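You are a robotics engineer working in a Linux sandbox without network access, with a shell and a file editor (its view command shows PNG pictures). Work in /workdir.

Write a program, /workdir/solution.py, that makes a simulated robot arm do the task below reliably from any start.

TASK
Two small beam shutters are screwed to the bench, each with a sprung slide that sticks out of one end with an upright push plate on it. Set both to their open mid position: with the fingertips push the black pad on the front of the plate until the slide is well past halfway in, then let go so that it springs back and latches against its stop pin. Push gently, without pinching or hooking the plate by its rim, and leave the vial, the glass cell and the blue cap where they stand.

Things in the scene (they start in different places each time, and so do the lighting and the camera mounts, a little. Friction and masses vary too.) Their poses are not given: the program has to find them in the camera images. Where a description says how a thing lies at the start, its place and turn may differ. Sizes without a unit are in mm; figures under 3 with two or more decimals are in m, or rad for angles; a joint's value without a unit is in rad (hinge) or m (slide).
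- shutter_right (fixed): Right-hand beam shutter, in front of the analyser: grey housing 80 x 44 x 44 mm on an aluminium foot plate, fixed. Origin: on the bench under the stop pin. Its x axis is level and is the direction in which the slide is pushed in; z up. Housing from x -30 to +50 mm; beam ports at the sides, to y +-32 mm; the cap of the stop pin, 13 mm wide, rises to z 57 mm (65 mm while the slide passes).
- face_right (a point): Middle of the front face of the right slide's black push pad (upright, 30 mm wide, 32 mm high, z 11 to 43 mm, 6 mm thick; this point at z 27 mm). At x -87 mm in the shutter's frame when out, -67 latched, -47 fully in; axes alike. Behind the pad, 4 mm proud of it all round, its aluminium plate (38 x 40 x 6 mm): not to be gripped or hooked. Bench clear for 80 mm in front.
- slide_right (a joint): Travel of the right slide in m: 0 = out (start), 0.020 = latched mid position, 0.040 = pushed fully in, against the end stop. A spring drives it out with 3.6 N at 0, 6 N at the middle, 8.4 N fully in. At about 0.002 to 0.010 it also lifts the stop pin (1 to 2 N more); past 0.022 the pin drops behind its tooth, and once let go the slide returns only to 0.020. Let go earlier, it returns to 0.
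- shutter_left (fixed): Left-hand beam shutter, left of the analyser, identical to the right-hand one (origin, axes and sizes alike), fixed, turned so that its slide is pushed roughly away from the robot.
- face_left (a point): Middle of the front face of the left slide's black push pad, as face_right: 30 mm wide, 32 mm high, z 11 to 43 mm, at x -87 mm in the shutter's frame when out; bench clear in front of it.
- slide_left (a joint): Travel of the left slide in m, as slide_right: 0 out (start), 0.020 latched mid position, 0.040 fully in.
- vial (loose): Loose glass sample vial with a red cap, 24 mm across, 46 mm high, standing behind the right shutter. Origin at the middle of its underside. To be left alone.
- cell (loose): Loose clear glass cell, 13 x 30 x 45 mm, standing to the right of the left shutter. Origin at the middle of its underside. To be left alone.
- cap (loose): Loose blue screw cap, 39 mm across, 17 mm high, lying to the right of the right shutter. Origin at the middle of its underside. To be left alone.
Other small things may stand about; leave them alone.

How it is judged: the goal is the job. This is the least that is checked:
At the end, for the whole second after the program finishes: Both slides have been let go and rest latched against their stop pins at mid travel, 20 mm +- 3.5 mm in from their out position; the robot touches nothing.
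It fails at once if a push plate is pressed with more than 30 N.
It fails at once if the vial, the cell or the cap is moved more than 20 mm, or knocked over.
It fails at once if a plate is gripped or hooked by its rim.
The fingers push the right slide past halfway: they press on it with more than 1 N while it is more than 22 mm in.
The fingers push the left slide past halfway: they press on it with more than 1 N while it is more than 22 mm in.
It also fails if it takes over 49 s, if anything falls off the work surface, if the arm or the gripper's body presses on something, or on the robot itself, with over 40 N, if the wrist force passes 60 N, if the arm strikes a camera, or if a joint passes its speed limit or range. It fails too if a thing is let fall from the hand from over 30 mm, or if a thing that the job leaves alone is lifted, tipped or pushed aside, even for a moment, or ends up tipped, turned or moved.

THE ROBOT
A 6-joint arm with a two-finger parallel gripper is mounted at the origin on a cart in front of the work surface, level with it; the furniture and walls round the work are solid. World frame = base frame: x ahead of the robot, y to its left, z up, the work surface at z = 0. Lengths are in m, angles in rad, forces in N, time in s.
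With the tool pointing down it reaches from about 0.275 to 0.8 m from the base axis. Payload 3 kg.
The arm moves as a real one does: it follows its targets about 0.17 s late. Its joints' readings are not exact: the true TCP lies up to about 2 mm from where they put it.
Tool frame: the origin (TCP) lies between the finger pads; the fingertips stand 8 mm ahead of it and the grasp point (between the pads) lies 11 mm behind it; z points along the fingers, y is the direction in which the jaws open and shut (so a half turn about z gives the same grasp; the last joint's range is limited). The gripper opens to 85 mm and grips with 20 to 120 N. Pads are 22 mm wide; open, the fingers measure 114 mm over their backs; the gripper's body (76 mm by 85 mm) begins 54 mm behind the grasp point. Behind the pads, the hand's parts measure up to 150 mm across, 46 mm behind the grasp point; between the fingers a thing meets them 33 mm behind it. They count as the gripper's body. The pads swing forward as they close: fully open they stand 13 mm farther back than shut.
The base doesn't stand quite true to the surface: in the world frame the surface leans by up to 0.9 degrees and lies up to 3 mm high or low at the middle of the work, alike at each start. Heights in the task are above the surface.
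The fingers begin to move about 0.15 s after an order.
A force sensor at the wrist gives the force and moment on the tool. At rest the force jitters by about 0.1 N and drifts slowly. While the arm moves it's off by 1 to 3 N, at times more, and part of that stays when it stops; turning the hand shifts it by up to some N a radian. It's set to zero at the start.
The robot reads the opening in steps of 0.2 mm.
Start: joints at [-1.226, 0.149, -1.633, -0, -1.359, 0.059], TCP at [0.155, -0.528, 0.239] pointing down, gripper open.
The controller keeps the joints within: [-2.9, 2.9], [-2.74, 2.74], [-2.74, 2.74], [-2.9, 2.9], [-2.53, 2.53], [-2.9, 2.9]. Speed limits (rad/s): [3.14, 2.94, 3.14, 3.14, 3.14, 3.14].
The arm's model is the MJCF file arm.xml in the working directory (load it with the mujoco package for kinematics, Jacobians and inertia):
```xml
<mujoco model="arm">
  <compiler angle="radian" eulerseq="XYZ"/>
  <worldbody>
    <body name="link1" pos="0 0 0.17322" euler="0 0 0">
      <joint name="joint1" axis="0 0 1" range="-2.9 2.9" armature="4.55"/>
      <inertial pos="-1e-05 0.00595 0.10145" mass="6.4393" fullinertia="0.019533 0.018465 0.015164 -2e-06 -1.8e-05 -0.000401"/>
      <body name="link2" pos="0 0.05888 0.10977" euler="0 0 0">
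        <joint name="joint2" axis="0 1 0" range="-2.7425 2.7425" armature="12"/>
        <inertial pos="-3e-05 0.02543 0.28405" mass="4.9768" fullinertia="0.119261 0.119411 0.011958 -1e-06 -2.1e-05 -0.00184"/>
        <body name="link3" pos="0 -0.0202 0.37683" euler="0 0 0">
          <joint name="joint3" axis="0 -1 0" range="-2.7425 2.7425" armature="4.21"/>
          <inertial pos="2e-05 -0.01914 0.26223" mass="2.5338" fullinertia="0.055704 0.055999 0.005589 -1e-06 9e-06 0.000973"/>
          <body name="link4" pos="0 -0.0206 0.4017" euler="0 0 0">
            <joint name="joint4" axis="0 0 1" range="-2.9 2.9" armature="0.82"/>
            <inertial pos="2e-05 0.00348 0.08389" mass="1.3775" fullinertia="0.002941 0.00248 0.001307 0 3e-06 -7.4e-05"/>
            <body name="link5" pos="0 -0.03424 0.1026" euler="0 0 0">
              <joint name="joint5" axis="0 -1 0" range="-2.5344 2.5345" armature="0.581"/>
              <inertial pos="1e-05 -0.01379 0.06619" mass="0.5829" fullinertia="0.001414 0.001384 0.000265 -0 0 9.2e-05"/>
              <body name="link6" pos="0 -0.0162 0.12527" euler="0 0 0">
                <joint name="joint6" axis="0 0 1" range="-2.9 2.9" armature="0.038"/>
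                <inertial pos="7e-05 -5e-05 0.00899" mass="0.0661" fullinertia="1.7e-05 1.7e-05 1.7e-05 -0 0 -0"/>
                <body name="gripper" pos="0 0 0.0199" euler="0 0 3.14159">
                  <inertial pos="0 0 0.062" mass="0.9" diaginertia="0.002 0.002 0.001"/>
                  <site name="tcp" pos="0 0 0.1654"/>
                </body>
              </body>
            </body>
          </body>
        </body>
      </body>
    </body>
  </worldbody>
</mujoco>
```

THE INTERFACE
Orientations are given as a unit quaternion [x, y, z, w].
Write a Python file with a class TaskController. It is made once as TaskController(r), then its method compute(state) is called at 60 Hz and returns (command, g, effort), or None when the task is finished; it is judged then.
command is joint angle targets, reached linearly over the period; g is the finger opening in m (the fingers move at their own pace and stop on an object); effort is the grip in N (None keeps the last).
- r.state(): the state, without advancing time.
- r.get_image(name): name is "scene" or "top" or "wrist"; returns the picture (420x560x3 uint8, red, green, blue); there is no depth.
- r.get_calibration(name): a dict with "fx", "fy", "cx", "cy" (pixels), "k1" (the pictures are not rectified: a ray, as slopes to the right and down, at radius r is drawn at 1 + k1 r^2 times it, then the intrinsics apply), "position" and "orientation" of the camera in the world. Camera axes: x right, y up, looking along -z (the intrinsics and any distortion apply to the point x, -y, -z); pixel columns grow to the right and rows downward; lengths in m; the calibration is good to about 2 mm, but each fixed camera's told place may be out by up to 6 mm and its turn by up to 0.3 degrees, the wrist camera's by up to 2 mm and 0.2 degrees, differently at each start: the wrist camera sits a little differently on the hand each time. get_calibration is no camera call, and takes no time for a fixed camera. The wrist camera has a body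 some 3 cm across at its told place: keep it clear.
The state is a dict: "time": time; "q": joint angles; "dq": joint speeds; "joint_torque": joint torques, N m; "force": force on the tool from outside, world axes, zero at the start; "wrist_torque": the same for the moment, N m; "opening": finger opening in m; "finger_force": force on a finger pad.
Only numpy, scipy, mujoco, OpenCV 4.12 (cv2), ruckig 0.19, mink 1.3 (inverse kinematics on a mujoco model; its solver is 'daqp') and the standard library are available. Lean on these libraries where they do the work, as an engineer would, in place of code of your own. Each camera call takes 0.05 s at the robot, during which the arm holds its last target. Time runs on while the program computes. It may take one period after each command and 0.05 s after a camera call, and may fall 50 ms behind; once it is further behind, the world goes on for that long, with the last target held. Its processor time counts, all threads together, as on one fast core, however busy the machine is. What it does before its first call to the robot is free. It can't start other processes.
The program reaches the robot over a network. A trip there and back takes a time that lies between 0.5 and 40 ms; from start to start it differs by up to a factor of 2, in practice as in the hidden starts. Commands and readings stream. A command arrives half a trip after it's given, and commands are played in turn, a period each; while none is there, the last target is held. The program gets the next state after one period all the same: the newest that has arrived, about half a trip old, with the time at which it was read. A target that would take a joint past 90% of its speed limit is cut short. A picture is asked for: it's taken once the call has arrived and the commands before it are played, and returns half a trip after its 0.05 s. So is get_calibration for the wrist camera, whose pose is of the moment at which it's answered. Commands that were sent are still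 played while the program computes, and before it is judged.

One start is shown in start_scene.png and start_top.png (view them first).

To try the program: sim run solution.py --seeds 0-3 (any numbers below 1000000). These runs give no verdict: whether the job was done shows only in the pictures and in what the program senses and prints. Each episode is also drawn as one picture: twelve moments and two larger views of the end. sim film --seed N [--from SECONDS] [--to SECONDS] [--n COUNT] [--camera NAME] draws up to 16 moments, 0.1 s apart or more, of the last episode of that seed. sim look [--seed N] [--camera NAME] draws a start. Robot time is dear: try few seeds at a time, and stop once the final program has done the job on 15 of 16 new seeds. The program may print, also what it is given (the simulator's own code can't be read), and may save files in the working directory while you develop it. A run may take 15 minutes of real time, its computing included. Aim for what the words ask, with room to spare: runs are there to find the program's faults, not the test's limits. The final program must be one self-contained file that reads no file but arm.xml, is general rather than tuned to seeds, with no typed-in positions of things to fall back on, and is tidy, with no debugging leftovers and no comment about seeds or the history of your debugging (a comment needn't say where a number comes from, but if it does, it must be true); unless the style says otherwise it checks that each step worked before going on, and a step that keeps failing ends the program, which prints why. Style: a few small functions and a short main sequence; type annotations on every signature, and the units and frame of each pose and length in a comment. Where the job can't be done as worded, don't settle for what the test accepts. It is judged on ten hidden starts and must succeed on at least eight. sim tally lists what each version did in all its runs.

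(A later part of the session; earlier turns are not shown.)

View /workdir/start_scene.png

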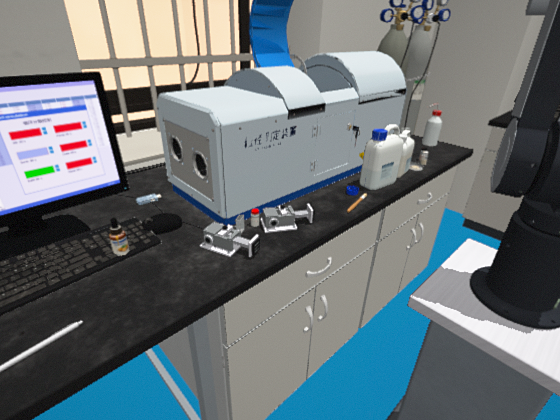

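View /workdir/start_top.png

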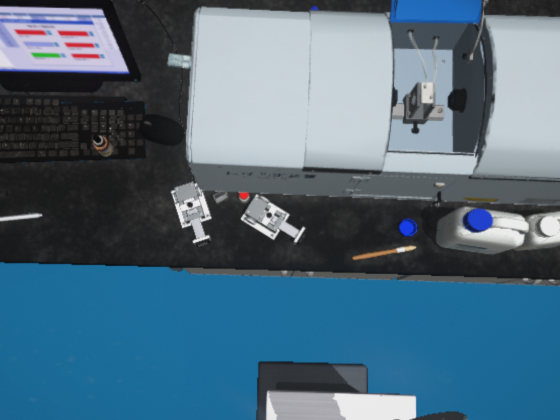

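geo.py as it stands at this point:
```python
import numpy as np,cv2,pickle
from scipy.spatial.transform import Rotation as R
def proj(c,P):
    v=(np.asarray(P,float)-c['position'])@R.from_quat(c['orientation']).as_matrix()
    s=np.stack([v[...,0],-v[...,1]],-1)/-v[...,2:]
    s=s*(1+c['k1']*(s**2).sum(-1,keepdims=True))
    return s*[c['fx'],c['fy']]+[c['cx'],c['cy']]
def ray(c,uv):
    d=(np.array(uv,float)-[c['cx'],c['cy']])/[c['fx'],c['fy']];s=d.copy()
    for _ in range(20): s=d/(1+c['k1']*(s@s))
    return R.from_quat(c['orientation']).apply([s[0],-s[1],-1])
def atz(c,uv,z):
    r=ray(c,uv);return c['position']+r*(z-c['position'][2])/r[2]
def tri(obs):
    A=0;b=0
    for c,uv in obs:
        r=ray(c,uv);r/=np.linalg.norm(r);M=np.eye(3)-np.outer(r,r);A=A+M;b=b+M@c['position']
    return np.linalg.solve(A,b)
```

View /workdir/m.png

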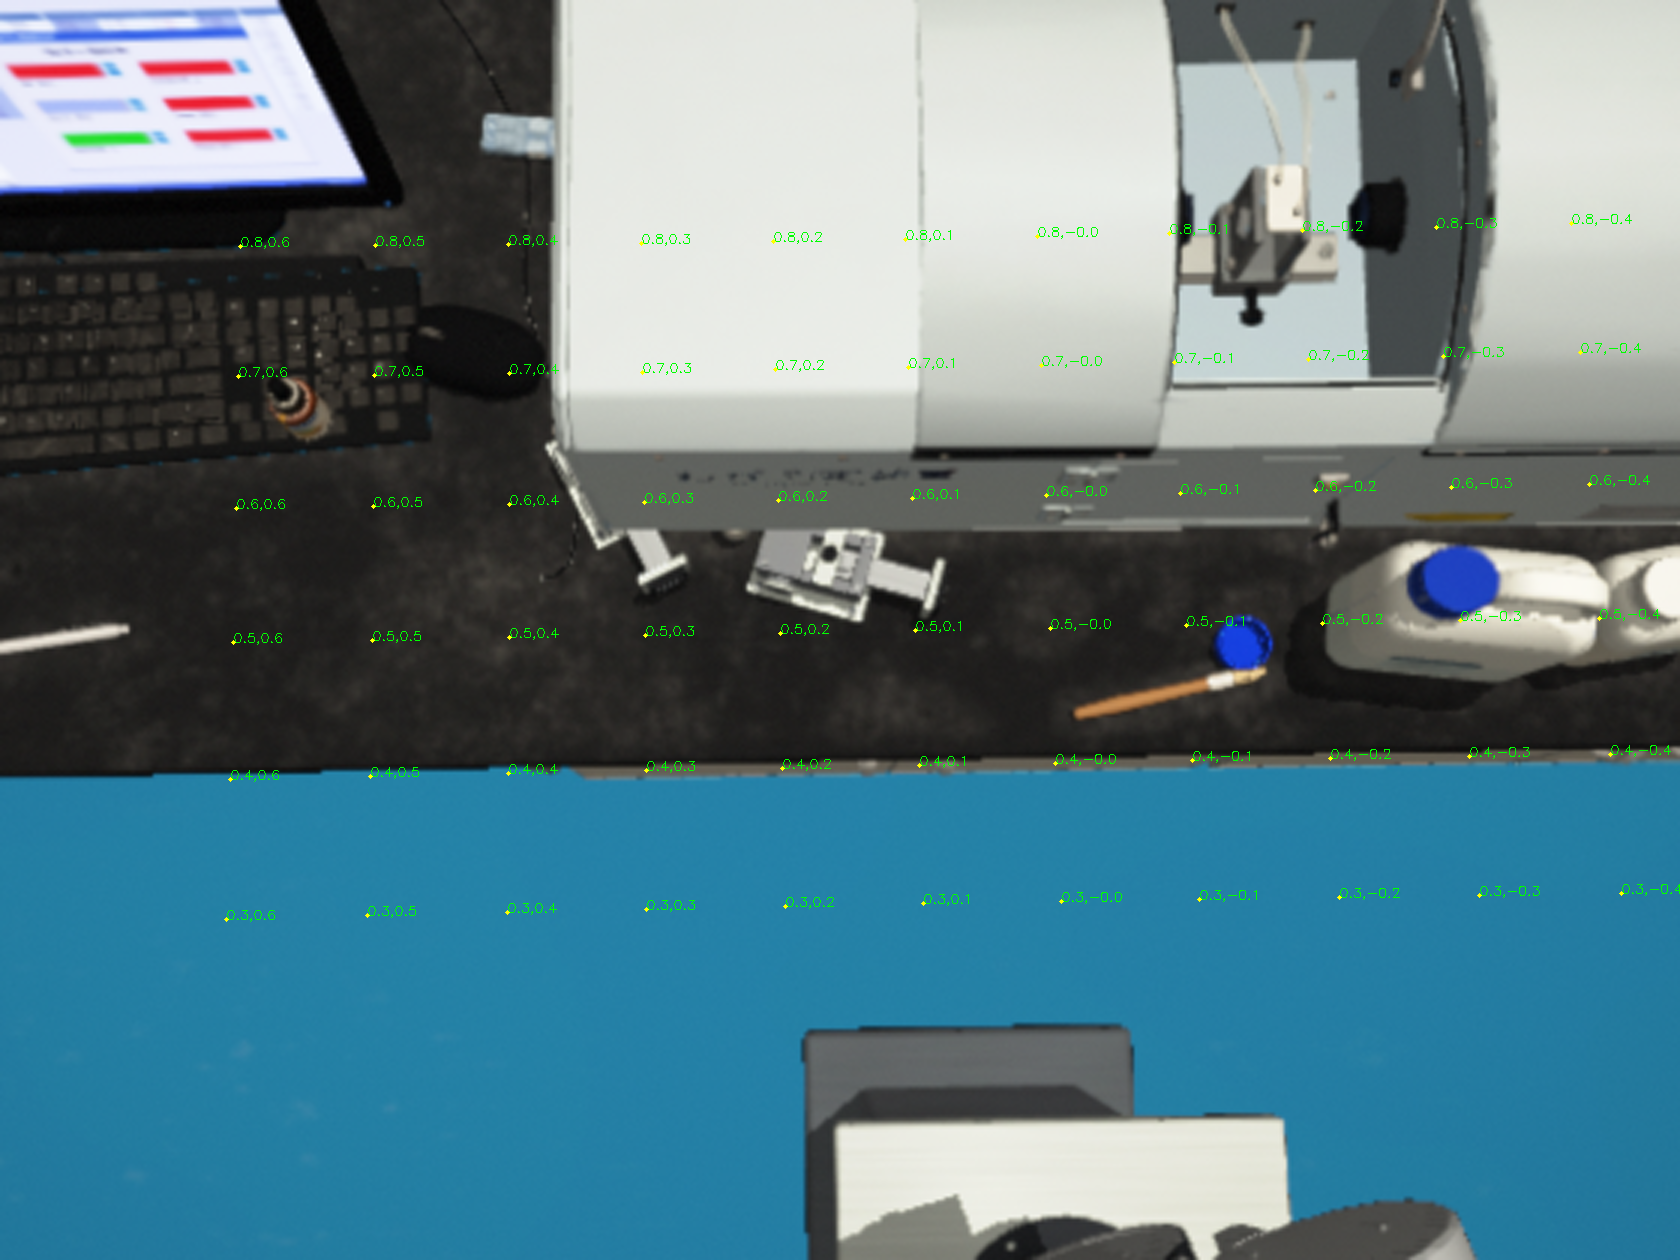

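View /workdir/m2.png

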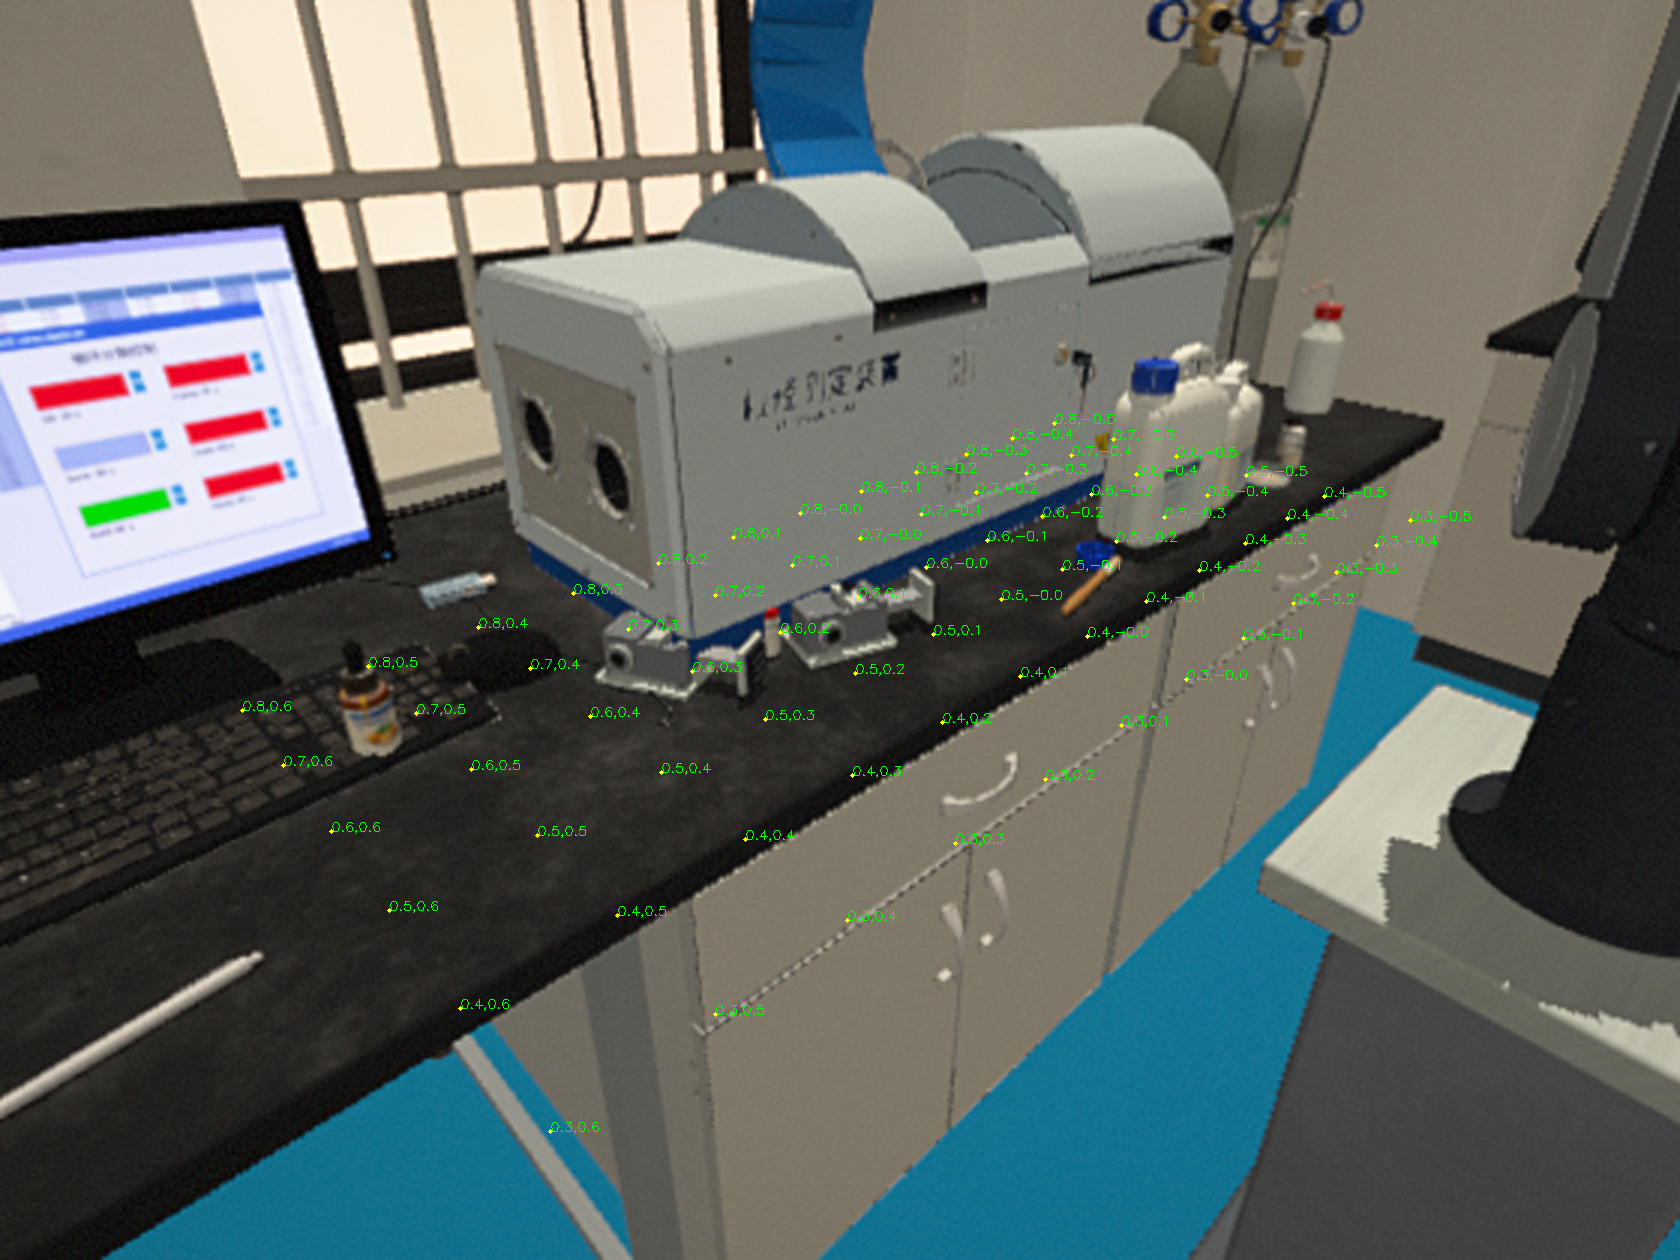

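```bash
cd /workdir; python -c "
from geo import *
d=pickle.load(open('data/start0.pkl','rb'))
t,s=d['top'][1],d['scene'][1]
f=lambda a:(np.array(a)+.5)/3-.5
for n,a,b in [('bottom corner',(608,528),(692,638)),('top corner',(568,450),(668,350)),('chamfer',(568,392),(645,308)),('can cap',(1460,575),(1156,364)),('lid',(914,455),(874,331)),('key',(1330,480),(1063,353)),('plateR',(940,562),(912,570)),('plateL',(683,556),(758,634))]:
  print(n,tri([(t,f(a)),(s,f(b))]).round(3))
"
```

```text
bottom corner [0.569 0.32  0.054]
top corner [0.569 0.319 0.284]
chamfer [0.597 0.317 0.308]
can cap [ 0.502 -0.232  0.19 ]
lid [0.568 0.116 0.266]
key [ 0.561 -0.15   0.204]
plateR [0.543 0.084 0.045]
plateL [0.549 0.267 0.045]
```

```bash
cd /workdir; cat > coarse.py <<'E'
from geo import *
import time
CELL=0.002
def patch(yaw,boxes,n=91):
    g=(np.arange(n)-n//2)*CELL
    X,Y=np.meshgrid(g,g,indexing='ij');u=np.cos(yaw)*X+np.sin(yaw)*Y;v=-np.sin(yaw)*X+np.cos(yaw)*Y
    k=sum((u>=a)&(u<=b)&(v>=c)&(v<=d) for a,b,c,d in np.array(boxes)/1000).astype('f4')
    return k/k.sum()
# relative to the face point
BR=[[(6,12,-18,18)],[(14,54,-9,9)],[(57,85,-26,26)]]
DK=[[(18,46,15,28)],[(18,46,-28,-15)],[(-16,-2,-22,22)],[(0,16,24,32),(0,16,-32,-24)]]
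def find(im,c):
    xs=np.arange(.25,.8,CELL);ys=np.arange(-.4,.7,CELL)
    G=np.stack([*np.meshgrid(xs,ys,indexing='ij'),np.full((len(xs),len(ys)),.038)],-1)
    uv=proj(c,G).astype('f4')
    b=cv2.remap(im.min(2),uv[...,0],uv[...,1],cv2.INTER_LINEAR).astype('f4')
    b=np.clip((b-50)/100,0,1)
    yaws=np.radians(np.arange(-60,130,4))
    S=[]
    for y in yaws:
        s=1
        for k in BR: s=s*cv2.filter2D(b,-1,patch(y,k))
        for k in DK: s=s*(1-cv2.filter2D(b,-1,patch(y,k)))
        S.append(s)
    S=np.array(S);out=[]
    for _ in range(3):
        k,i,j=np.unravel_index(S.argmax(),S.shape)
        out.append((xs[i],ys[j],yaws[k],S[k,i,j]))
        S[:,np.hypot(G[...,0]-xs[i],G[...,1]-ys[j])<.08]=0
    return out
if __name__=='__main__':
    d=pickle.load(open('data/start0.pkl','rb'));c=d['top'][1];T=[]
    for i in [1,2,3,4,5,6]+list(range(9,21)):
        im=cv2.imread(f'pics/look_{i}.png');t=time.process_time();o=find(im[...,::-1],c)
        print(i,round(time.process_time()-t,2),[(round(x,3),round(y,3),round(np.degrees(a)),round(float(s),2)) for x,y,a,s in o].__repr__().replace('np.float64',''))
        im=cv2.resize(im,None,fx=2,fy=2,interpolation=cv2.INTER_CUBIC)
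        for x,y,a,s in o[:2]:
            p=(proj(c,[[x,y,.038],[x+.13*np.cos(a),y+.13*np.sin(a),.038]])*2+.5).astype(int);cv2.line(im,tuple(map(int,p[0])),tuple(map(int,p[1])),(0,0,255))
        T.append(im[300:580,200:760])
    cv2.imwrite('m.png',np.vstack([np.hstack(T[i:i+3]) for i in range(0,18,3)]))
E
python coarse.py
```

View /workdir/m.png

```text
1 2.06 [((0.524), (0.08), 72, 0.83), ((0.534), (0.28), 32, 0.28), ((0.472), (-0.276), -60, 0.12)]
2 2.06 [((0.432), (0.08), 68, 0.84), ((0.42), (0.428), 4, 0.75), ((0.552), (-0.274), 128, 0.17)]
3 2.08 [((0.426), (0.098), 72, 0.95), ((0.428), (0.422), 20, 0.75), ((0.53), (0.366), 104, 0.19)]
4 2.07 [((0.414), (0.046), 64, 0.92), ((0.422), (0.346), -4, 0.85), ((0.792), (0.502), 80, 0.2)]
5 2.2 [((0.438), (0.206), 68, 0.95), ((0.39), (0.472), -4, 0.79), ((0.454), (-0.272), -60, 0.14)]
6 2.2 [((0.462), (0.112), 76, 0.86), ((0.396), (0.428), 16, 0.77), ((0.782), (-0.138), 24, 0.17)]
9 2.11 [((0.446), (0.172), 64, 0.86), ((0.456), (0.432), 24, 0.71), ((0.466), (-0.266), -60, 0.18)]
10 2.12 [((0.438), (0.14), 68, 0.95), ((0.422), (0.446), 16, 0.75), ((0.516), (0.378), 100, 0.14)]
11 2.01 [((0.468), (0.08), 84, 0.91), ((0.426), (0.404), 32, 0.68), ((0.536), (0.38), 124, 0.16)]
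12 2.12 [((0.436), (0.158), 68, 0.93), ((0.42), (0.39), 20, 0.77), ((0.522), (0.338), 104, 0.16)]
13 2.16 [((0.398), (0.068), 56, 0.69), ((0.4), (0.412), -4, 0.66), ((0.508), (-0.286), 128, 0.19)]
14 2.08 [((0.478), (0.186), 88, 0.91), ((0.406), (0.458), 16, 0.72), ((0.518), (0.398), 104, 0.17)]
15 2.08 [((0.46), (0.03), 64, 0.93), ((0.452), (0.348), -12, 0.89), ((0.512), (0.244), 76, 0.16)]
16 2.19 [((0.45), (0.106), 76, 0.89), ((0.36), (0.45), 4, 0.79), ((0.46), (0.37), 88, 0.15)]
17 2.23 [((0.436), (-0.008), 76, 0.86), ((0.41), (0.324), 28, 0.66), ((0.532), (0.296), 120, 0.17)]
18 2.16 [((0.454), (-0.006), 64, 0.88), ((0.49), (0.232), 20, 0.61), ((0.458), (-0.282), -60, 0.12)]
19 2.13 [((0.5), (0.154), 80, 0.77), ((0.394), (0.454), 32, 0.68), ((0.468), (-0.294), -60, 0.16)]
20 2.07 [((0.42), (0.126), 68, 0.91), ((0.44), (0.386), 20, 0.62), ((0.554), (0.338), 112, 0.14)]
```

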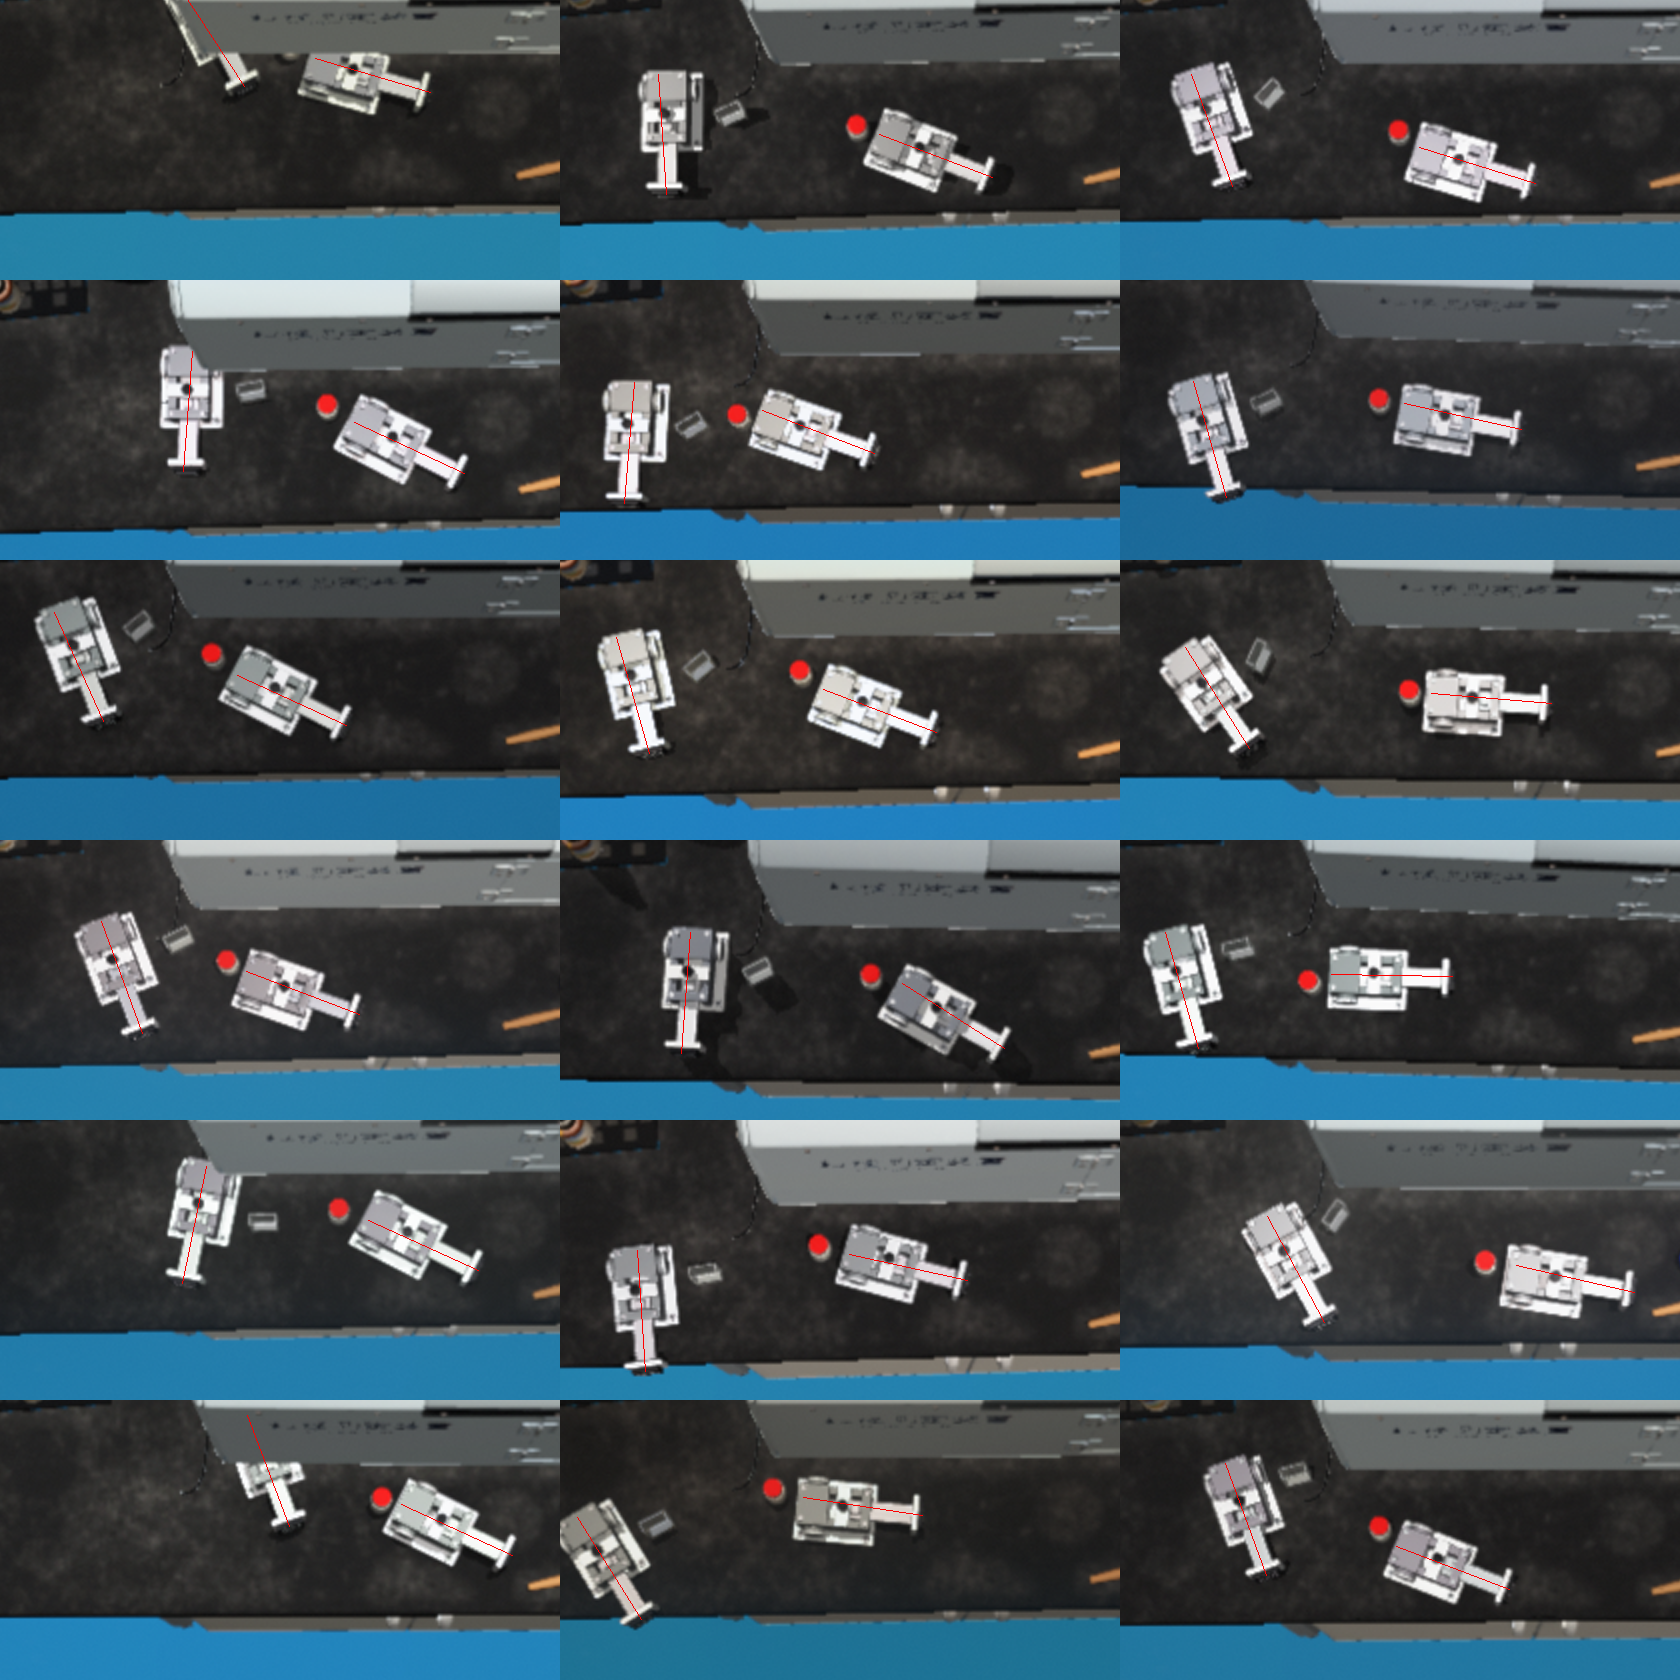

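```bash
cd /workdir; cat > kin.py <<'E'
import numpy as np,mujoco
from scipy.optimize import least_squares
from scipy.spatial.transform import Rotation as R
M=mujoco.MjModel.from_xml_path('arm.xml');D=mujoco.MjData(M)
def fk(q):
    D.qpos[:]=q;mujoco.mj_kinematics(M,D);return D.site_xpos[0].copy(),D.site_xmat[0].reshape(3,3).copy()
def rot(az,el): return R.from_euler('ZY',[az,el+np.pi/2]).as_matrix()@np.diag([-1,-1,1])
def ik(p,Rt,q0):
    def f(q):
        a,b=fk(q);return np.r_[a-p,.3*R.from_matrix(b@Rt.T).as_rotvec()]
    s=least_squares(f,q0,bounds=M.jnt_range.T);return s.x,np.abs(s.fun).max()
if __name__=='__main__':
  np.set_printoptions(precision=2,suppress=True)
  print(rot(0,.6))
  for el in (30,38):
    for x,y,a in [(.42,-.01,50),(.42,.2,50),(.54,0,45),(.54,.2,45),(.38,.47,-12),(.38,.47,35),(.4,.3,-12),(.4,.3,35),(.54,.23,35),(.54,.23,0),(.54,.4,35)]:
      for back,up in ((0,0),(.07,.05)):
        a_=np.radians(a);p=np.array([x-back*np.cos(a_),y-back*np.sin(a_),.027+up]);Rt=rot(a_,np.radians(el))
        w=p-.31*Rt[:,2]
        q,e=ik(p,Rt,[np.arctan2(w[1],w[0]),0.1,-2.2,0,.6,0]);print(el,x,y,a,q,round(e,5),w)
E
python kin.py
```

```text
[[ 0.56  0.    0.83]
 [ 0.   -1.    0.  ]
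 [ 0.83  0.   -0.56]]
30 0.42 -0.01 50 [-0.82  0.31 -2.5  -1.87  1.12  0.37] 0.0 [ 0.25 -0.22  0.18]
30 0.42 -0.01 50 [-1.06  0.15 -2.5  -2.13  1.27  0.48] 0.0 [ 0.2  -0.27  0.23]
30 0.42 0.2 50 [ 0.01  0.17 -2.69 -1.03  0.88  0.28] 0.0 [ 0.25 -0.01  0.18]
30 0.42 0.2 50 [-0.4  -0.05 -2.74 -1.62  1.01  0.56] 0.01758 [ 0.2  -0.06  0.23]
30 0.54 0 45 [-0.54  0.42 -2.32 -1.58  1.    0.47] 0.0 [ 0.35 -0.19  0.18]
30 0.54 0 45 [-0.75  0.25 -2.38 -1.82  1.1   0.58] 0.0 [ 0.3  -0.24  0.23]
30 0.54 0.2 45 [ 0.06  0.35 -2.42 -0.94  0.79  0.34] 0.0 [0.35 0.01 0.18]
30 0.54 0.2 45 [-0.14  0.08 -2.59 -1.24  0.82  0.52] 0.0 [ 0.3  -0.04  0.23]
30 0.38 0.47 -12 [ 1.29  0.65 -1.74  1.9   1.15 -0.84] 0.0 [0.12 0.53 0.18]
30 0.38 0.47 -12 [ 1.41  0.55 -1.75  2.    1.26 -0.89] 0.0 [0.05 0.54 0.23]
30 0.38 0.47 35 [ 1.15  0.35 -2.26  0.85  0.63 -0.45] 0.0 [0.16 0.32 0.18]
30 0.38 0.47 35 [ 1.23  0.06 -2.43  1.1   0.6  -0.68] 0.0 [0.1  0.28 0.23]
30 0.4 0.3 -12 [ 1.14  0.39 -2.16  1.71  1.02 -0.68] 0.0 [0.14 0.36 0.18]
30 0.4 0.3 -12 [ 1.3   0.24 -2.21  1.88  1.14 -0.78] 0.0 [0.07 0.37 0.23]
30 0.4 0.3 35 [ 0.81  0.15 -2.61  0.28  0.68 -0.12] 0.0 [0.18 0.15 0.18]
30 0.4 0.3 35 [ 0.88 -0.35 -2.74  0.85  0.35 -0.67] 0.01548 [0.12 0.11 0.23]
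30 0.54 0.23 35 [ 0.32  0.32 -2.44 -0.41  0.68  0.18] 0.0 [0.32 0.08 0.18]
30 0.54 0.23 35 [ 0.22 -0.01 -2.65 -0.62  0.6   0.33] 0.0 [0.26 0.04 0.23]
30 0.54 0.23 0 [ 0.72  0.36 -2.24  1.09  0.7  -0.56] 0.0 [0.27 0.23 0.18]
30 0.54 0.23 0 [ 0.83  0.08 -2.39  1.34  0.72 -0.77] 0.0 [0.2  0.23 0.23]
30 0.54 0.4 35 [ 0.73  0.44 -2.18  0.21  0.53 -0.12] 0.0 [0.32 0.25 0.18]
30 0.54 0.4 35 [ 0.76  0.15 -2.38  0.29  0.45 -0.19] 0.0 [0.26 0.21 0.23]
38 0.42 -0.01 50 [-0.76  0.18 -2.52 -1.94  1.    0.53] 0.0 [ 0.26 -0.2   0.22]
38 0.42 -0.01 50 [-1.    0.02 -2.51 -2.2   1.19  0.63] 0.0 [ 0.22 -0.25  0.27]
38 0.42 0.2 50 [ 0.05  0.04 -2.68 -1.18  0.67  0.5 ] 0.0 [0.26 0.01 0.22]
38 0.42 0.2 50 [-0.33 -0.23 -2.74 -1.81  0.87  0.86] 0.01532 [ 0.22 -0.04  0.27]
38 0.54 0 45 [-0.5   0.33 -2.32 -1.7   0.87  0.64] 0.0 [ 0.37 -0.17  0.22]
38 0.54 0 45 [-0.7   0.16 -2.38 -1.94  1.    0.74] 0.0 [ 0.32 -0.22  0.27]
38 0.54 0.2 45 [ 0.09  0.26 -2.41 -1.1   0.6   0.54] 0.0 [0.37 0.03 0.22]
38 0.54 0.2 45 [-0.11 -0.01 -2.56 -1.46  0.67  0.78] 0.0 [ 0.32 -0.02  0.27]
38 0.38 0.47 -12 [ 1.23  0.57 -1.76  2.02  1.05 -0.97] 0.0 [0.14 0.52 0.22]
38 0.38 0.47 -12 [ 1.35  0.48 -1.77  2.11  1.17 -1.01] 0.0 [0.07 0.54 0.27]
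38 0.38 0.47 35 [ 1.08  0.28 -2.21  1.11  0.41 -0.76] 0.0 [0.18 0.33 0.22]
38 0.38 0.47 35 [ 1.13 -0.02 -2.38  1.45  0.41 -1.1 ] 0.0 [0.12 0.29 0.27]
38 0.4 0.3 -12 [ 1.06  0.29 -2.18  1.83  0.89 -0.87] 0.0 [0.16 0.35 0.22]
38 0.4 0.3 -12 [ 1.22  0.13 -2.22  2.    1.03 -0.96] 0.0 [0.09 0.37 0.27]
38 0.4 0.3 35 [ 0.79  0.03 -2.57  0.38  0.38 -0.25] 0.0 [0.2  0.16 0.22]
38 0.4 0.3 35 [ 0.62 -0.51 -2.74  1.5   0.01 -1.5 ] 0.0021 [0.14 0.12 0.27]
38 0.54 0.23 35 [ 0.33  0.23 -2.41 -0.53  0.45  0.31] 0.0 [0.34 0.09 0.22]
38 0.54 0.23 35 [ 0.22 -0.1  -2.62 -0.89  0.4   0.6 ] 0.0 [0.28 0.05 0.27]
38 0.54 0.23 0 [ 0.65  0.27 -2.2   1.33  0.51 -0.86] 0.0 [0.3  0.23 0.22]
38 0.54 0.23 0 [ 0.73 -0.   -2.36  1.61  0.56 -1.12] 0.0 [0.23 0.23 0.27]
38 0.54 0.4 35 [ 0.72  0.38 -2.13  0.32  0.28 -0.24] 0.0 [0.34 0.26 0.22]
38 0.54 0.4 35 [ 0.73  0.1  -2.31  0.53  0.19 -0.45] 0.0 [0.28 0.22 0.27]
```

```bash
cd /workdir; cat > base.py <<'E'
from __future__ import annotations
from typing import Any, Generator
import cv2, mink, mujoco, numpy as np, ruckig
from scipy.interpolate import CubicSpline
from scipy.spatial.transform import Rotation, Slerp
Array=np.ndarray
PERIOD=1/60
TILT=np.radians(45)
class Stop(Exception): pass
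def heading_vector(yaw): return np.array([np.cos(yaw),np.sin(yaw),0.])
def hand_rotation(heading,tilt): return Rotation.from_euler("ZYX",[heading,tilt-np.pi/2,np.pi])
def choose_heading(face,yaw):
    h=yaw+np.linspace(-.9,.9,91)
    wrist=face[:2]-0.225*np.c_[np.cos(h),np.sin(h)]
    bearing=np.arctan2(face[1],face[0])
    cost=np.abs(h-yaw)+.5*np.abs(h)+50*np.maximum(wrist[:,0]-.39,0)+50*np.maximum(.35-np.hypot(*wrist.T),0)+10*np.maximum(.45-np.abs(h-bearing),0)
    return h[cost.argmin()]
class Arm:
    def __init__(s):
        s.model=mujoco.MjModel.from_xml_path('arm.xml');s.c=mink.Configuration(s.model)
        s.task=mink.FrameTask('tcp','site',1.,.3)
    def pose(s,q):
        s.c.update(q);T=s.c.get_transform_frame_to_world('tcp','site').as_matrix();return T[:3,3],Rotation.from_matrix(T[:3,:3])
    def solve(s,p,r,q):
        s.c.update(q);s.task.set_target(mink.SE3.from_rotation_and_translation(mink.SO3.from_matrix(r.as_matrix()),p))
        for _ in range(20):
            s.c.integrate_inplace(mink.solve_ik(s.c,[s.task],1.,'daqp',1e-6),1.)
            if np.linalg.norm(s.task.compute_error(s.c))<1e-4: return s.c.q
        raise Stop('ik')
    def line(s,q,p,r,speed):
        p0,r0=s.pose(q);L=np.linalg.norm(p-p0);A=(r*r0.inv()).magnitude()
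        u=np.linspace(0,1,4+int(L/.03+A/.08));way=[q]
        for ui,ri in zip(u[1:],Slerp([0,1],Rotation.concatenate([r0,r]))(u[1:])): way.append(s.solve(p0+ui*(p-p0),ri,way[-1]))
        path=CubicSpline(u,way)
        rate=min(speed/max(L,1e-3),1.5/max(np.abs(path(u,1)).max(),1e-3))
        i=ruckig.InputParameter(1);i.target_position=[1.];i.max_velocity=[rate];i.max_acceleration=[rate*3];i.max_jerk=[rate*20]
        t=ruckig.Trajectory(1);ruckig.Ruckig(1).calculate(i,t)
        return path([t.at_time(min(x,t.duration))[0][0] for x in np.arange(PERIOD,t.duration+PERIOD,PERIOD)])
def tip_pose(face,yaw,h,ahead,up):
    r=hand_rotation(h,TILT)
    corner=np.array([.011,.006*np.clip((h-yaw)/.3,-1,1),.008])
    return face+ahead*heading_vector(yaw)+[0,0,up]-r.apply(corner),r
def hover(face,h): return np.array([.35,face[1]-.05*np.sin(h),.2]),hand_rotation(h,np.pi/2-np.pi/2+np.pi/2)
E
cat > chk.py <<'E'
from base import *
import time
np.set_printoptions(precision=2,suppress=True,linewidth=200)
print(hand_rotation(0,TILT).as_matrix(),hand_rotation(0,np.pi/2).as_matrix())
A=Arm();q0=np.array([-1.226,.149,-1.633,0,-1.359,.059])
boxes={'analyser':([.569,-.6,.054],[.9,.32,.38]),'can':([.455,-.5,0],[.56,-.2,.21]),'bench':([.4,-1,-.05],[1,1,0])}
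def spheres(q):
    p,r=A.pose(q);d=A.c.data
    P=[(p+r.apply(v),rad) for v,rad in [([.084,.004,-.134],.022),([0,.055,-.08],.012),([0,-.055,-.08],.012),([0,0,-.1],.045),([0,0,-.15],.045),([0,0,-.2],.05),([0,0,-.26],.05),([0,0,-.31],.07),([0,.026,-.043],.012),([0,-.026,-.043],.012)]]
    P+=[(d.xpos[4]*(1-t)+d.xpos[3]*t,.06) for t in (0,.3,.6)]
    return P
def clear(Q):
    o={k:9 for k in boxes}
    for q in Q[::4]:
        for c,rad in spheres(q):
            for k,(a,b) in boxes.items(): o[k]=min(o[k],np.linalg.norm(np.maximum(np.maximum(a-c,c-b),0))-rad)
    return np.array(list(o.values()))*1000
for x,y,a in [(x,y,a) for x in (.41,.48,.55) for y in (-.03,.1,.22) for a in (55,92)]+[(x,y,a) for x in (.38,.46,.545) for y in (.22,.34,.48) for a in (-14,10,36)]:
    f=np.array([x,y,.027]);yaw=np.radians(a);h=choose_heading(f,yaw);q=q0;Q=[];t=time.process_time()
    try:
      for (p,r),v in [(hover(f,h),.35),(tip_pose(f,yaw,h,-.035,.045),.25),(tip_pose(f,yaw,h,-.02,.002),.1),(tip_pose(f,yaw,h,.032,.002),.03)]:
        Q.append(A.line(q,p,r,v));q=Q[-1][-1]
    except Stop: print(x,y,a,round(np.degrees(h)),'IK FAIL',len(Q));continue
    t=time.process_time()-t
    ts=[round(len(k)/60,1) for k in Q];Q=np.vstack(Q)
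    print(x,y,a,'h',round(np.degrees(h)),ts,'max|q|',np.abs(Q).max(0)[2:],'q5',Q[:,4].max().round(2),'clr',clear(Q).round(),round(t,2))
E
python chk.py
```

```text
[[ 0.71 -0.    0.71]
 [-0.   -1.   -0.  ]
 [ 0.71  0.   -0.71]] [[ 1.  0.  0.]
 [ 0. -1. -0.]
 [ 0.  0. -1.]]
0.41 -0.03 55 h 55 [1.9, 1.4, 0.9, 2.2] max|q| [2.3  1.02 1.36 2.3 ] q5 -0.98 clr [124.  68.  45.] 0.03
0.41 -0.03 92 h 84 [1.9, 1.1, 0.9, 2.2] max|q| [2.18 0.76 1.37 2.44] q5 -1.24 clr [96.  5. 45.] 0.03
0.41 0.1 55 h 70 [2.2, 1.4, 0.9, 2.2] max|q| [2.35 1.05 1.39 2.27] q5 -0.95 clr [106.  88.  45.] 0.02
0.41 0.1 92 h 84 [2.2, 1.2, 0.9, 2.2] max|q| [2.26 0.92 1.39 2.34] q5 -1.08 clr [96. 19. 45.] 0.03
0.41 0.22 55 h 74 [2.6, 1.6, 0.9, 2.2] max|q| [2.37 1.16 1.43 2.17] q5 -0.81 clr [100. 153.  45.] 0.03
0.41 0.22 92 h 84 [2.6, 1.4, 0.9, 2.2] max|q| [2.3  1.07 1.43 2.22] q5 -0.92 clr [ 96. 113.  45.] 0.03
0.48 -0.03 55 h 55 [1.9, 1.3, 0.9, 2.2] max|q| [2.21 1.04 1.36 2.22] q5 -0.95 clr [54. 27. 45.] 0.02
0.48 -0.03 92 h 66 [1.9, 1.2, 0.9, 2.2] max|q| [2.19 0.94 1.36 2.26] q5 -1.06 clr [ 49. -18.  45.] 0.03
0.48 0.1 55 h 55 [2.3, 1.7, 0.9, 2.2] max|q| [2.32 1.2  1.39 2.13] q5 -0.76 clr [54. 86. 45.] 0.02
0.48 0.1 92 h 66 [2.2, 1.4, 0.9, 2.2] max|q| [2.26 1.09 1.39 2.17] q5 -0.89 clr [49. 29. 45.] 0.02
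0.48 0.22 55 h 55 [2.6, 2.2, 0.9, 2.2] max|q| [2.35 1.35 1.43 2.02] q5 -0.56 clr [ 54. 163.  45.] 0.02
0.48 0.22 92 h 66 [2.6, 1.7, 0.9, 2.2] max|q| [2.31 1.23 1.43 2.07] q5 -0.71 clr [ 49. 128.  45.] 0.02
0.55 -0.03 55 h 45 [1.9, 1.4, 0.9, 2.2] max|q| [2.19 1.14 1.36 2.08] q5 -0.8 clr [-3. -6. 45.] 0.02
0.55 -0.03 92 h 44 [1.9, 1.4, 0.9, 2.2] max|q| [2.2  1.16 1.36 2.06] q5 -0.79 clr [ 14. -24.  45.] 0.02
0.55 0.1 55 h 45 [2.3, 1.9, 0.9, 2.2] max|q| [2.27 1.29 1.39 2.01] q5 -0.61 clr [-3. 76. 45.] 0.02
0.55 0.1 92 h 44 [2.3, 1.9, 0.9, 2.2] max|q| [2.27 1.31 1.39 1.99] q5 -0.59 clr [14. 68. 45.] 0.02
0.55 0.22 55 h 47 [2.6, 2.4, 0.9, 2.2] max|q| [2.31 1.38 1.43 1.93] q5 -0.46 clr [ -6. 164.  45.] 0.03
0.55 0.22 92 h 47 [2.6, 2.3, 0.9, 2.2] max|q| [2.31 1.4  1.43 1.92] q5 -0.45 clr [  8. 161.  45.] 0.03
0.38 0.22 -14 h -23 [2.8, 1.5, 0.9, 2.2] max|q| [2.48 1.22 1.45 2.44] q5 -0.84 clr [121. 177.  49.] 0.02
0.38 0.22 10 h -22 [2.8, 1.5, 0.9, 2.2] max|q| [2.54 1.22 1.45 2.43] q5 -0.84 clr [121. 177.  49.] 0.02
0.38 0.22 36 h 83 [2.6, 1.5, 0.9, 2.2] max|q| [2.38 1.07 1.43 2.23] q5 -0.92 clr [111. 151.  45.] 0.03
0.38 0.34 -14 h -14 [3.1, 1.4, 0.9, 2.2] max|q| [2.35 1.2  1.48 2.37] q5 -0.84 clr [117. 188.  51.] 0.02
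0.38 0.34 10 h 7 [3.0, 2.0, 0.9, 2.2] max|q| [2.54 1.61 1.48 2.36] q5 -0.58 clr [115. 182.  52.] 0.02
0.38 0.34 36 h 6 [3.0, 2.1, 0.9, 2.2] max|q| [2.58 1.58 1.48 2.36] q5 -0.6 clr [114. 182.  55.] 0.03
0.38 0.48 -14 h -14 [3.5, 1.2, 0.9, 2.2] max|q| [2.37 1.04 1.51 2.27] q5 -0.96 clr [143. 202.  51.] 0.03
0.38 0.48 10 h 10 [3.4, 1.8, 0.9, 2.2] max|q| [2.37 1.42 1.51 2.25] q5 -0.64 clr [139. 194.  51.] 0.03
0.38 0.48 36 h 26 [3.4, 2.8, 0.9, 2.2] max|q| [2.39 1.83 1.5  2.34] q5 -0.42 clr [141. 191.  49.] 0.03
0.46 0.22 -14 h -14 [2.7, 1.8, 0.9, 2.2] max|q| [2.48 1.51 1.45 2.35] q5 -0.64 clr [102. 174.  45.] 0.02
0.46 0.22 10 h -9 [2.7, 2.0, 0.9, 2.2] max|q| [2.57 1.61 1.45 2.36] q5 -0.58 clr [105. 172.  45.] 0.03
0.46 0.22 36 h -10 [2.7, 2.1, 0.9, 2.2] max|q| [2.59 1.57 1.45 2.36] q5 -0.61 clr [111. 172.  45.] 0.02
0.46 0.34 -14 h -14 [3.1, 1.5, 0.9, 2.2] max|q| [2.35 1.28 1.48 2.3 ] q5 -0.76 clr [106. 188.  45.] 0.03
0.46 0.34 10 h 10 [3.0, 2.6, 0.9, 2.2] max|q| [2.47 1.85 1.48 2.36] q5 -0.43 clr [104. 181.  45.] 0.03
0.46 0.34 36 h 10 [3.0, 2.8, 0.9, 2.2] max|q| [2.5  1.84 1.48 2.37] q5 -0.45 clr [109. 181.  45.] 0.03
0.46 0.48 -14 h -14 [3.5, 1.2, 0.9, 2.2] max|q| [2.37 1.08 1.51 2.19] q5 -0.9 clr [143. 202.  45.] 0.03
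0.46 0.48 10 h 10 [3.4, 1.9, 0.9, 2.2] max|q| [2.37 1.48 1.51 2.19] q5 -0.56 clr [139. 194.  45.] 0.03
0.46 0.48 36 h 20 [3.4, 2.8, 0.9, 2.2] max|q| [2.37 1.77 1.51 2.27] q5 -0.41 clr [140. 192.  45.] 0.03
0.545 0.22 -14 h -14 [2.7, 1.9, 0.9, 2.2] max|q| [2.34 1.56 1.45 2.29] q5 -0.56 clr [ 17. 174.  45.] 0.02
0.545 0.22 10 h -4 [2.7, 2.9, 0.9, 2.2] max|q| [2.46 1.86 1.45 2.37] q5 -0.42 clr [ 20. 171.  45.] 0.03
0.545 0.22 36 h -4 [2.7, 3.0, 0.9, 2.2] max|q| [2.47 1.88 1.45 2.37] q5 -0.44 clr [ 25. 171.  45.] 0.03
0.545 0.34 -14 h -14 [3.1, 1.6, 0.9, 2.2] max|q| [2.35 1.31 1.48 2.21] q5 -0.7 clr [ 24. 188.  45.] 0.03
0.545 0.34 10 h 5 [3.0, 2.7, 0.9, 2.2] max|q| [2.34 1.77 1.48 2.29] q5 -0.42 clr [ 21. 182.  45.] 0.03
0.545 0.34 36 h 6 [3.0, 3.0, 0.9, 2.2] max|q| [2.34 1.84 1.48 2.31] q5 -0.42 clr [ 26. 182.  45.] 0.03
0.545 0.48 -14 h -14 [3.5, 1.3, 0.9, 2.2] max|q| [2.37 1.1  1.51 2.09] q5 -0.85 clr [126. 202.  45.] 0.03
0.545 0.48 10 h 10 [3.4, 2.2, 0.9, 2.2] max|q| [2.37 1.51 1.51 2.1 ] q5 -0.48 clr [100. 194.  45.] 0.03
0.545 0.48 36 h 15 [3.4, 2.8, 0.9, 2.2] max|q| [2.37 1.69 1.51 2.16] q5 -0.4 clr [ 99. 193.  45.] 0.03
```

```bash
cd /workdir; sed -i 's/50\*np.maximum(wrist\[:,0\]-.39,0)/50*np.maximum(np.hypot(wrist[:,0],np.minimum(wrist[:,1],0))-.39,0)/' base.py; python chk.py | head -22
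cat base.py > probe2.py; sed -n '/^def proj/,/^def ray/p' geo.py | head -n -1 >> probe2.py; echo "R=Rotation" >> probe2.py; sed -n '/^CELL/,/^    return out/p' coarse.py >> probe2.py
cat >> probe2.py <<'E'
import pickle,os
class TaskController:
    def __init__(s,r): s.r=r;s.arm=Arm();s.g=s.run();s.q=None
    def compute(s,st):
        s.st=st
        if s.q is None: s.q=np.array(st['q'])
        q=next(s.g,None)
        return None if q is None else (q,0.,20.)
    def move(s,pose,v):
        f0=s.st['force'];m=0
        for q in s.arm.line(s.q,*pose,v):
            s.q=q;yield q
            m=max(m,np.linalg.norm(s.st['force']-f0))
            if m>20: raise Stop('bump')
        for _ in range(25): yield s.q
        print('t',round(s.st['time'],2),'maxF',round(m,1),'F',np.round(s.st['force'],1),'err',np.round((s.arm.pose(s.st['q'])[0]-pose[0])*1000,1))
    def run(s):
        r=s.r;d={n:(r.get_image(n),r.get_calibration(n)) for n in ('top','scene')};d['views']=[]
        o=sorted(find(*d['top'])[:2],key=lambda a:a[1]);print(o)
        for x,y,yaw,_ in o:
            f=np.array([x,y,.027]);h=choose_heading(f,yaw)
            yield from s.move(hover(f,h),.35)
            for a,u in ((-.04,.07),(-.04,.035)):
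                yield from s.move(tip_pose(f,yaw,h,a,u),.25)
                d['views'].append((r.get_image('wrist'),r.get_calibration('wrist'),s.st,(x,y,yaw)))
            if y<o[1][1]: yield from s.move(hover(f,h),.25)
        n=len([f for f in os.listdir('data') if f.startswith('views')])
        pickle.dump(d,open(f'data/views{n}.pkl','wb'))
E
sim run probe2.py --seeds 1-2
```

```text
[[ 0.71 -0.    0.71]
 [-0.   -1.   -0.  ]
 [ 0.71  0.   -0.71]] [[ 1.  0.  0.]
 [ 0. -1. -0.]
 [ 0.  0. -1.]]
0.41 -0.03 55 h 55 [1.9, 1.4, 0.9, 2.2] max|q| [2.3  1.02 1.36 2.3 ] q5 -0.98 clr [124.  68.  45.] 0.03
0.41 -0.03 92 h 63 [1.9, 1.2, 0.9, 2.2] max|q| [2.23 0.94 1.36 2.33] q5 -1.06 clr [123.  38.  45.] 0.03
0.41 0.1 55 h 70 [2.2, 1.4, 0.9, 2.2] max|q| [2.35 1.05 1.39 2.27] q5 -0.95 clr [106.  88.  45.] 0.02
0.41 0.1 92 h 79 [2.2, 1.3, 0.9, 2.2] max|q| [2.26 0.96 1.39 2.31] q5 -1.04 clr [100.  33.  45.] 0.02
0.41 0.22 55 h 74 [2.6, 1.6, 0.9, 2.2] max|q| [2.37 1.16 1.43 2.17] q5 -0.81 clr [100. 153.  45.] 0.03
0.41 0.22 92 h 84 [2.6, 1.4, 0.9, 2.2] max|q| [2.3  1.07 1.43 2.22] q5 -0.92 clr [ 96. 113.  45.] 0.03
0.48 -0.03 55 h 49 [1.9, 1.4, 0.9, 2.2] max|q| [2.24 1.1  1.36 2.19] q5 -0.88 clr [61. 39. 45.] 0.02
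0.48 -0.03 92 h 50 [1.9, 1.4, 0.9, 2.2] max|q| [2.21 1.1  1.36 2.18] q5 -0.89 clr [75. 17. 45.] 0.02
0.48 0.1 55 h 55 [2.3, 1.7, 0.9, 2.2] max|q| [2.32 1.2  1.39 2.13] q5 -0.76 clr [54. 86. 45.] 0.03
0.48 0.1 92 h 62 [2.2, 1.5, 0.9, 2.2] max|q| [2.26 1.13 1.39 2.16] q5 -0.85 clr [54. 41. 45.] 0.03
0.48 0.22 55 h 55 [2.6, 2.2, 0.9, 2.2] max|q| [2.35 1.35 1.43 2.02] q5 -0.56 clr [ 54. 163.  45.] 0.03
0.48 0.22 92 h 66 [2.6, 1.7, 0.9, 2.2] max|q| [2.31 1.23 1.43 2.07] q5 -0.71 clr [ 49. 128.  45.] 0.03
0.55 -0.03 55 h 32 [1.9, 1.8, 0.9, 2.2] max|q| [2.25 1.29 1.36 2.02] q5 -0.62 clr [ 9. 26. 45.] 0.02
0.55 -0.03 92 h 40 [1.9, 1.5, 0.9, 2.2] max|q| [2.2  1.2  1.36 2.05] q5 -0.74 clr [ 18. -15.  45.] 0.02
0.55 0.1 55 h 42 [2.3, 2.0, 0.9, 2.2] max|q| [2.28 1.32 1.4  2.  ] q5 -0.57 clr [ 0. 84. 45.] 0.03
0.55 0.1 92 h 43 [2.3, 1.9, 0.9, 2.2] max|q| [2.27 1.33 1.4  1.99] q5 -0.57 clr [16. 72. 45.] 0.03
0.55 0.22 55 h 47 [2.6, 2.4, 0.9, 2.2] max|q| [2.31 1.38 1.43 1.93] q5 -0.46 clr [ -6. 164.  45.] 0.03
seed 1: ran (17.87 s, 2.1 s of it while the program computed)
  peaks (forces smoothed over 0.04 s; joint_speed as a share of its limit): {'wrist_N': 0.99, 'joint_speed': 0.44}
  printed:
    [(np.float64(0.5240000000000002), np.float64(0.0800000000000004), np.float64(1.2566370614359172), np.float32(0.82630384)), (np.float64(0.5340000000000003), np.float64(0.2800000000000006), np.float64(0.5585053606381855), np.float32(0.2752018))]
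    t 4.88 maxF 10.0 F [-1.   9.   0.3] err [-0.7 -0.7 -0. ]
    t 6.88 maxF 4.5 F [-3.8  6.3  2.2] err [0.3 0.3 0.4]
    t 8.02 maxF 1.4 F [-3.6  5.7  2.7] err [0.1 0.  0.2]
    t 10.24 maxF 5.0 F [-0.8  8.9  0. ] err [ 0.1 -0.2 -0.7]
    t 12.14 maxF 3.8 F [1.8 6.  0. ] err [-0.3 -0.5  0.8]
    t 15.31 maxF 4.8 F [-2.5  6.3  1.8] err [-0.2  1.7  0.9]
    t 16.45 maxF 1.2 F [-2.4  6.   2.4] err [0.  0.1 0.3]
seed 2: ran (16.92 s, 2.19 s of it while the program computed)
  peaks (forces smoothed over 0.04 s; joint_speed as a share of its limit): {'wrist_N': 1.0, 'joint_speed': 0.46}
  printed:
    [(np.float64(0.4460000000000002), np.float64(0.08400000000000041), np.float64(1.1868238913561442), np.float32(0.832721)), (np.float64(0.44000000000000017), np.float64(0.4400000000000007), np.float64(0.06981317007977318), np.float32(0.80298066))]
    t 4.97 maxF 5.3 F [-2.3  2.1 -0. ] err [-0.7 -0.7 -0. ]
    t 6.72 maxF 2.1 F [-2.7  1.6  0.4] err [0.4 0.3 0.3]
    t 7.88 maxF 1.8 F [-2.9  1.4  0.5] err [ 0.7 -0.3  0.5]
    t 9.84 maxF 2.0 F [-2.5  2.3 -0.1] err [-0.2 -0.3 -1.1]
    t 12.24 maxF 2.8 F [-0.2  2.  -0.2] err [ 0.  -0.3  0.9]
    t 14.31 maxF 1.9 F [-1.1  2.4  0.5] err [0.3 0.7 1.3]
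    t 15.47 maxF 1.3 F [-1.4  2.2  1.2] err [-0.2  0.1 -0. ]
seed 1 drawn, picture: /workdir/pics/film_3_1.png
seed 2 drawn, picture: /workdir/pics/film_3_2.png
2 run
```

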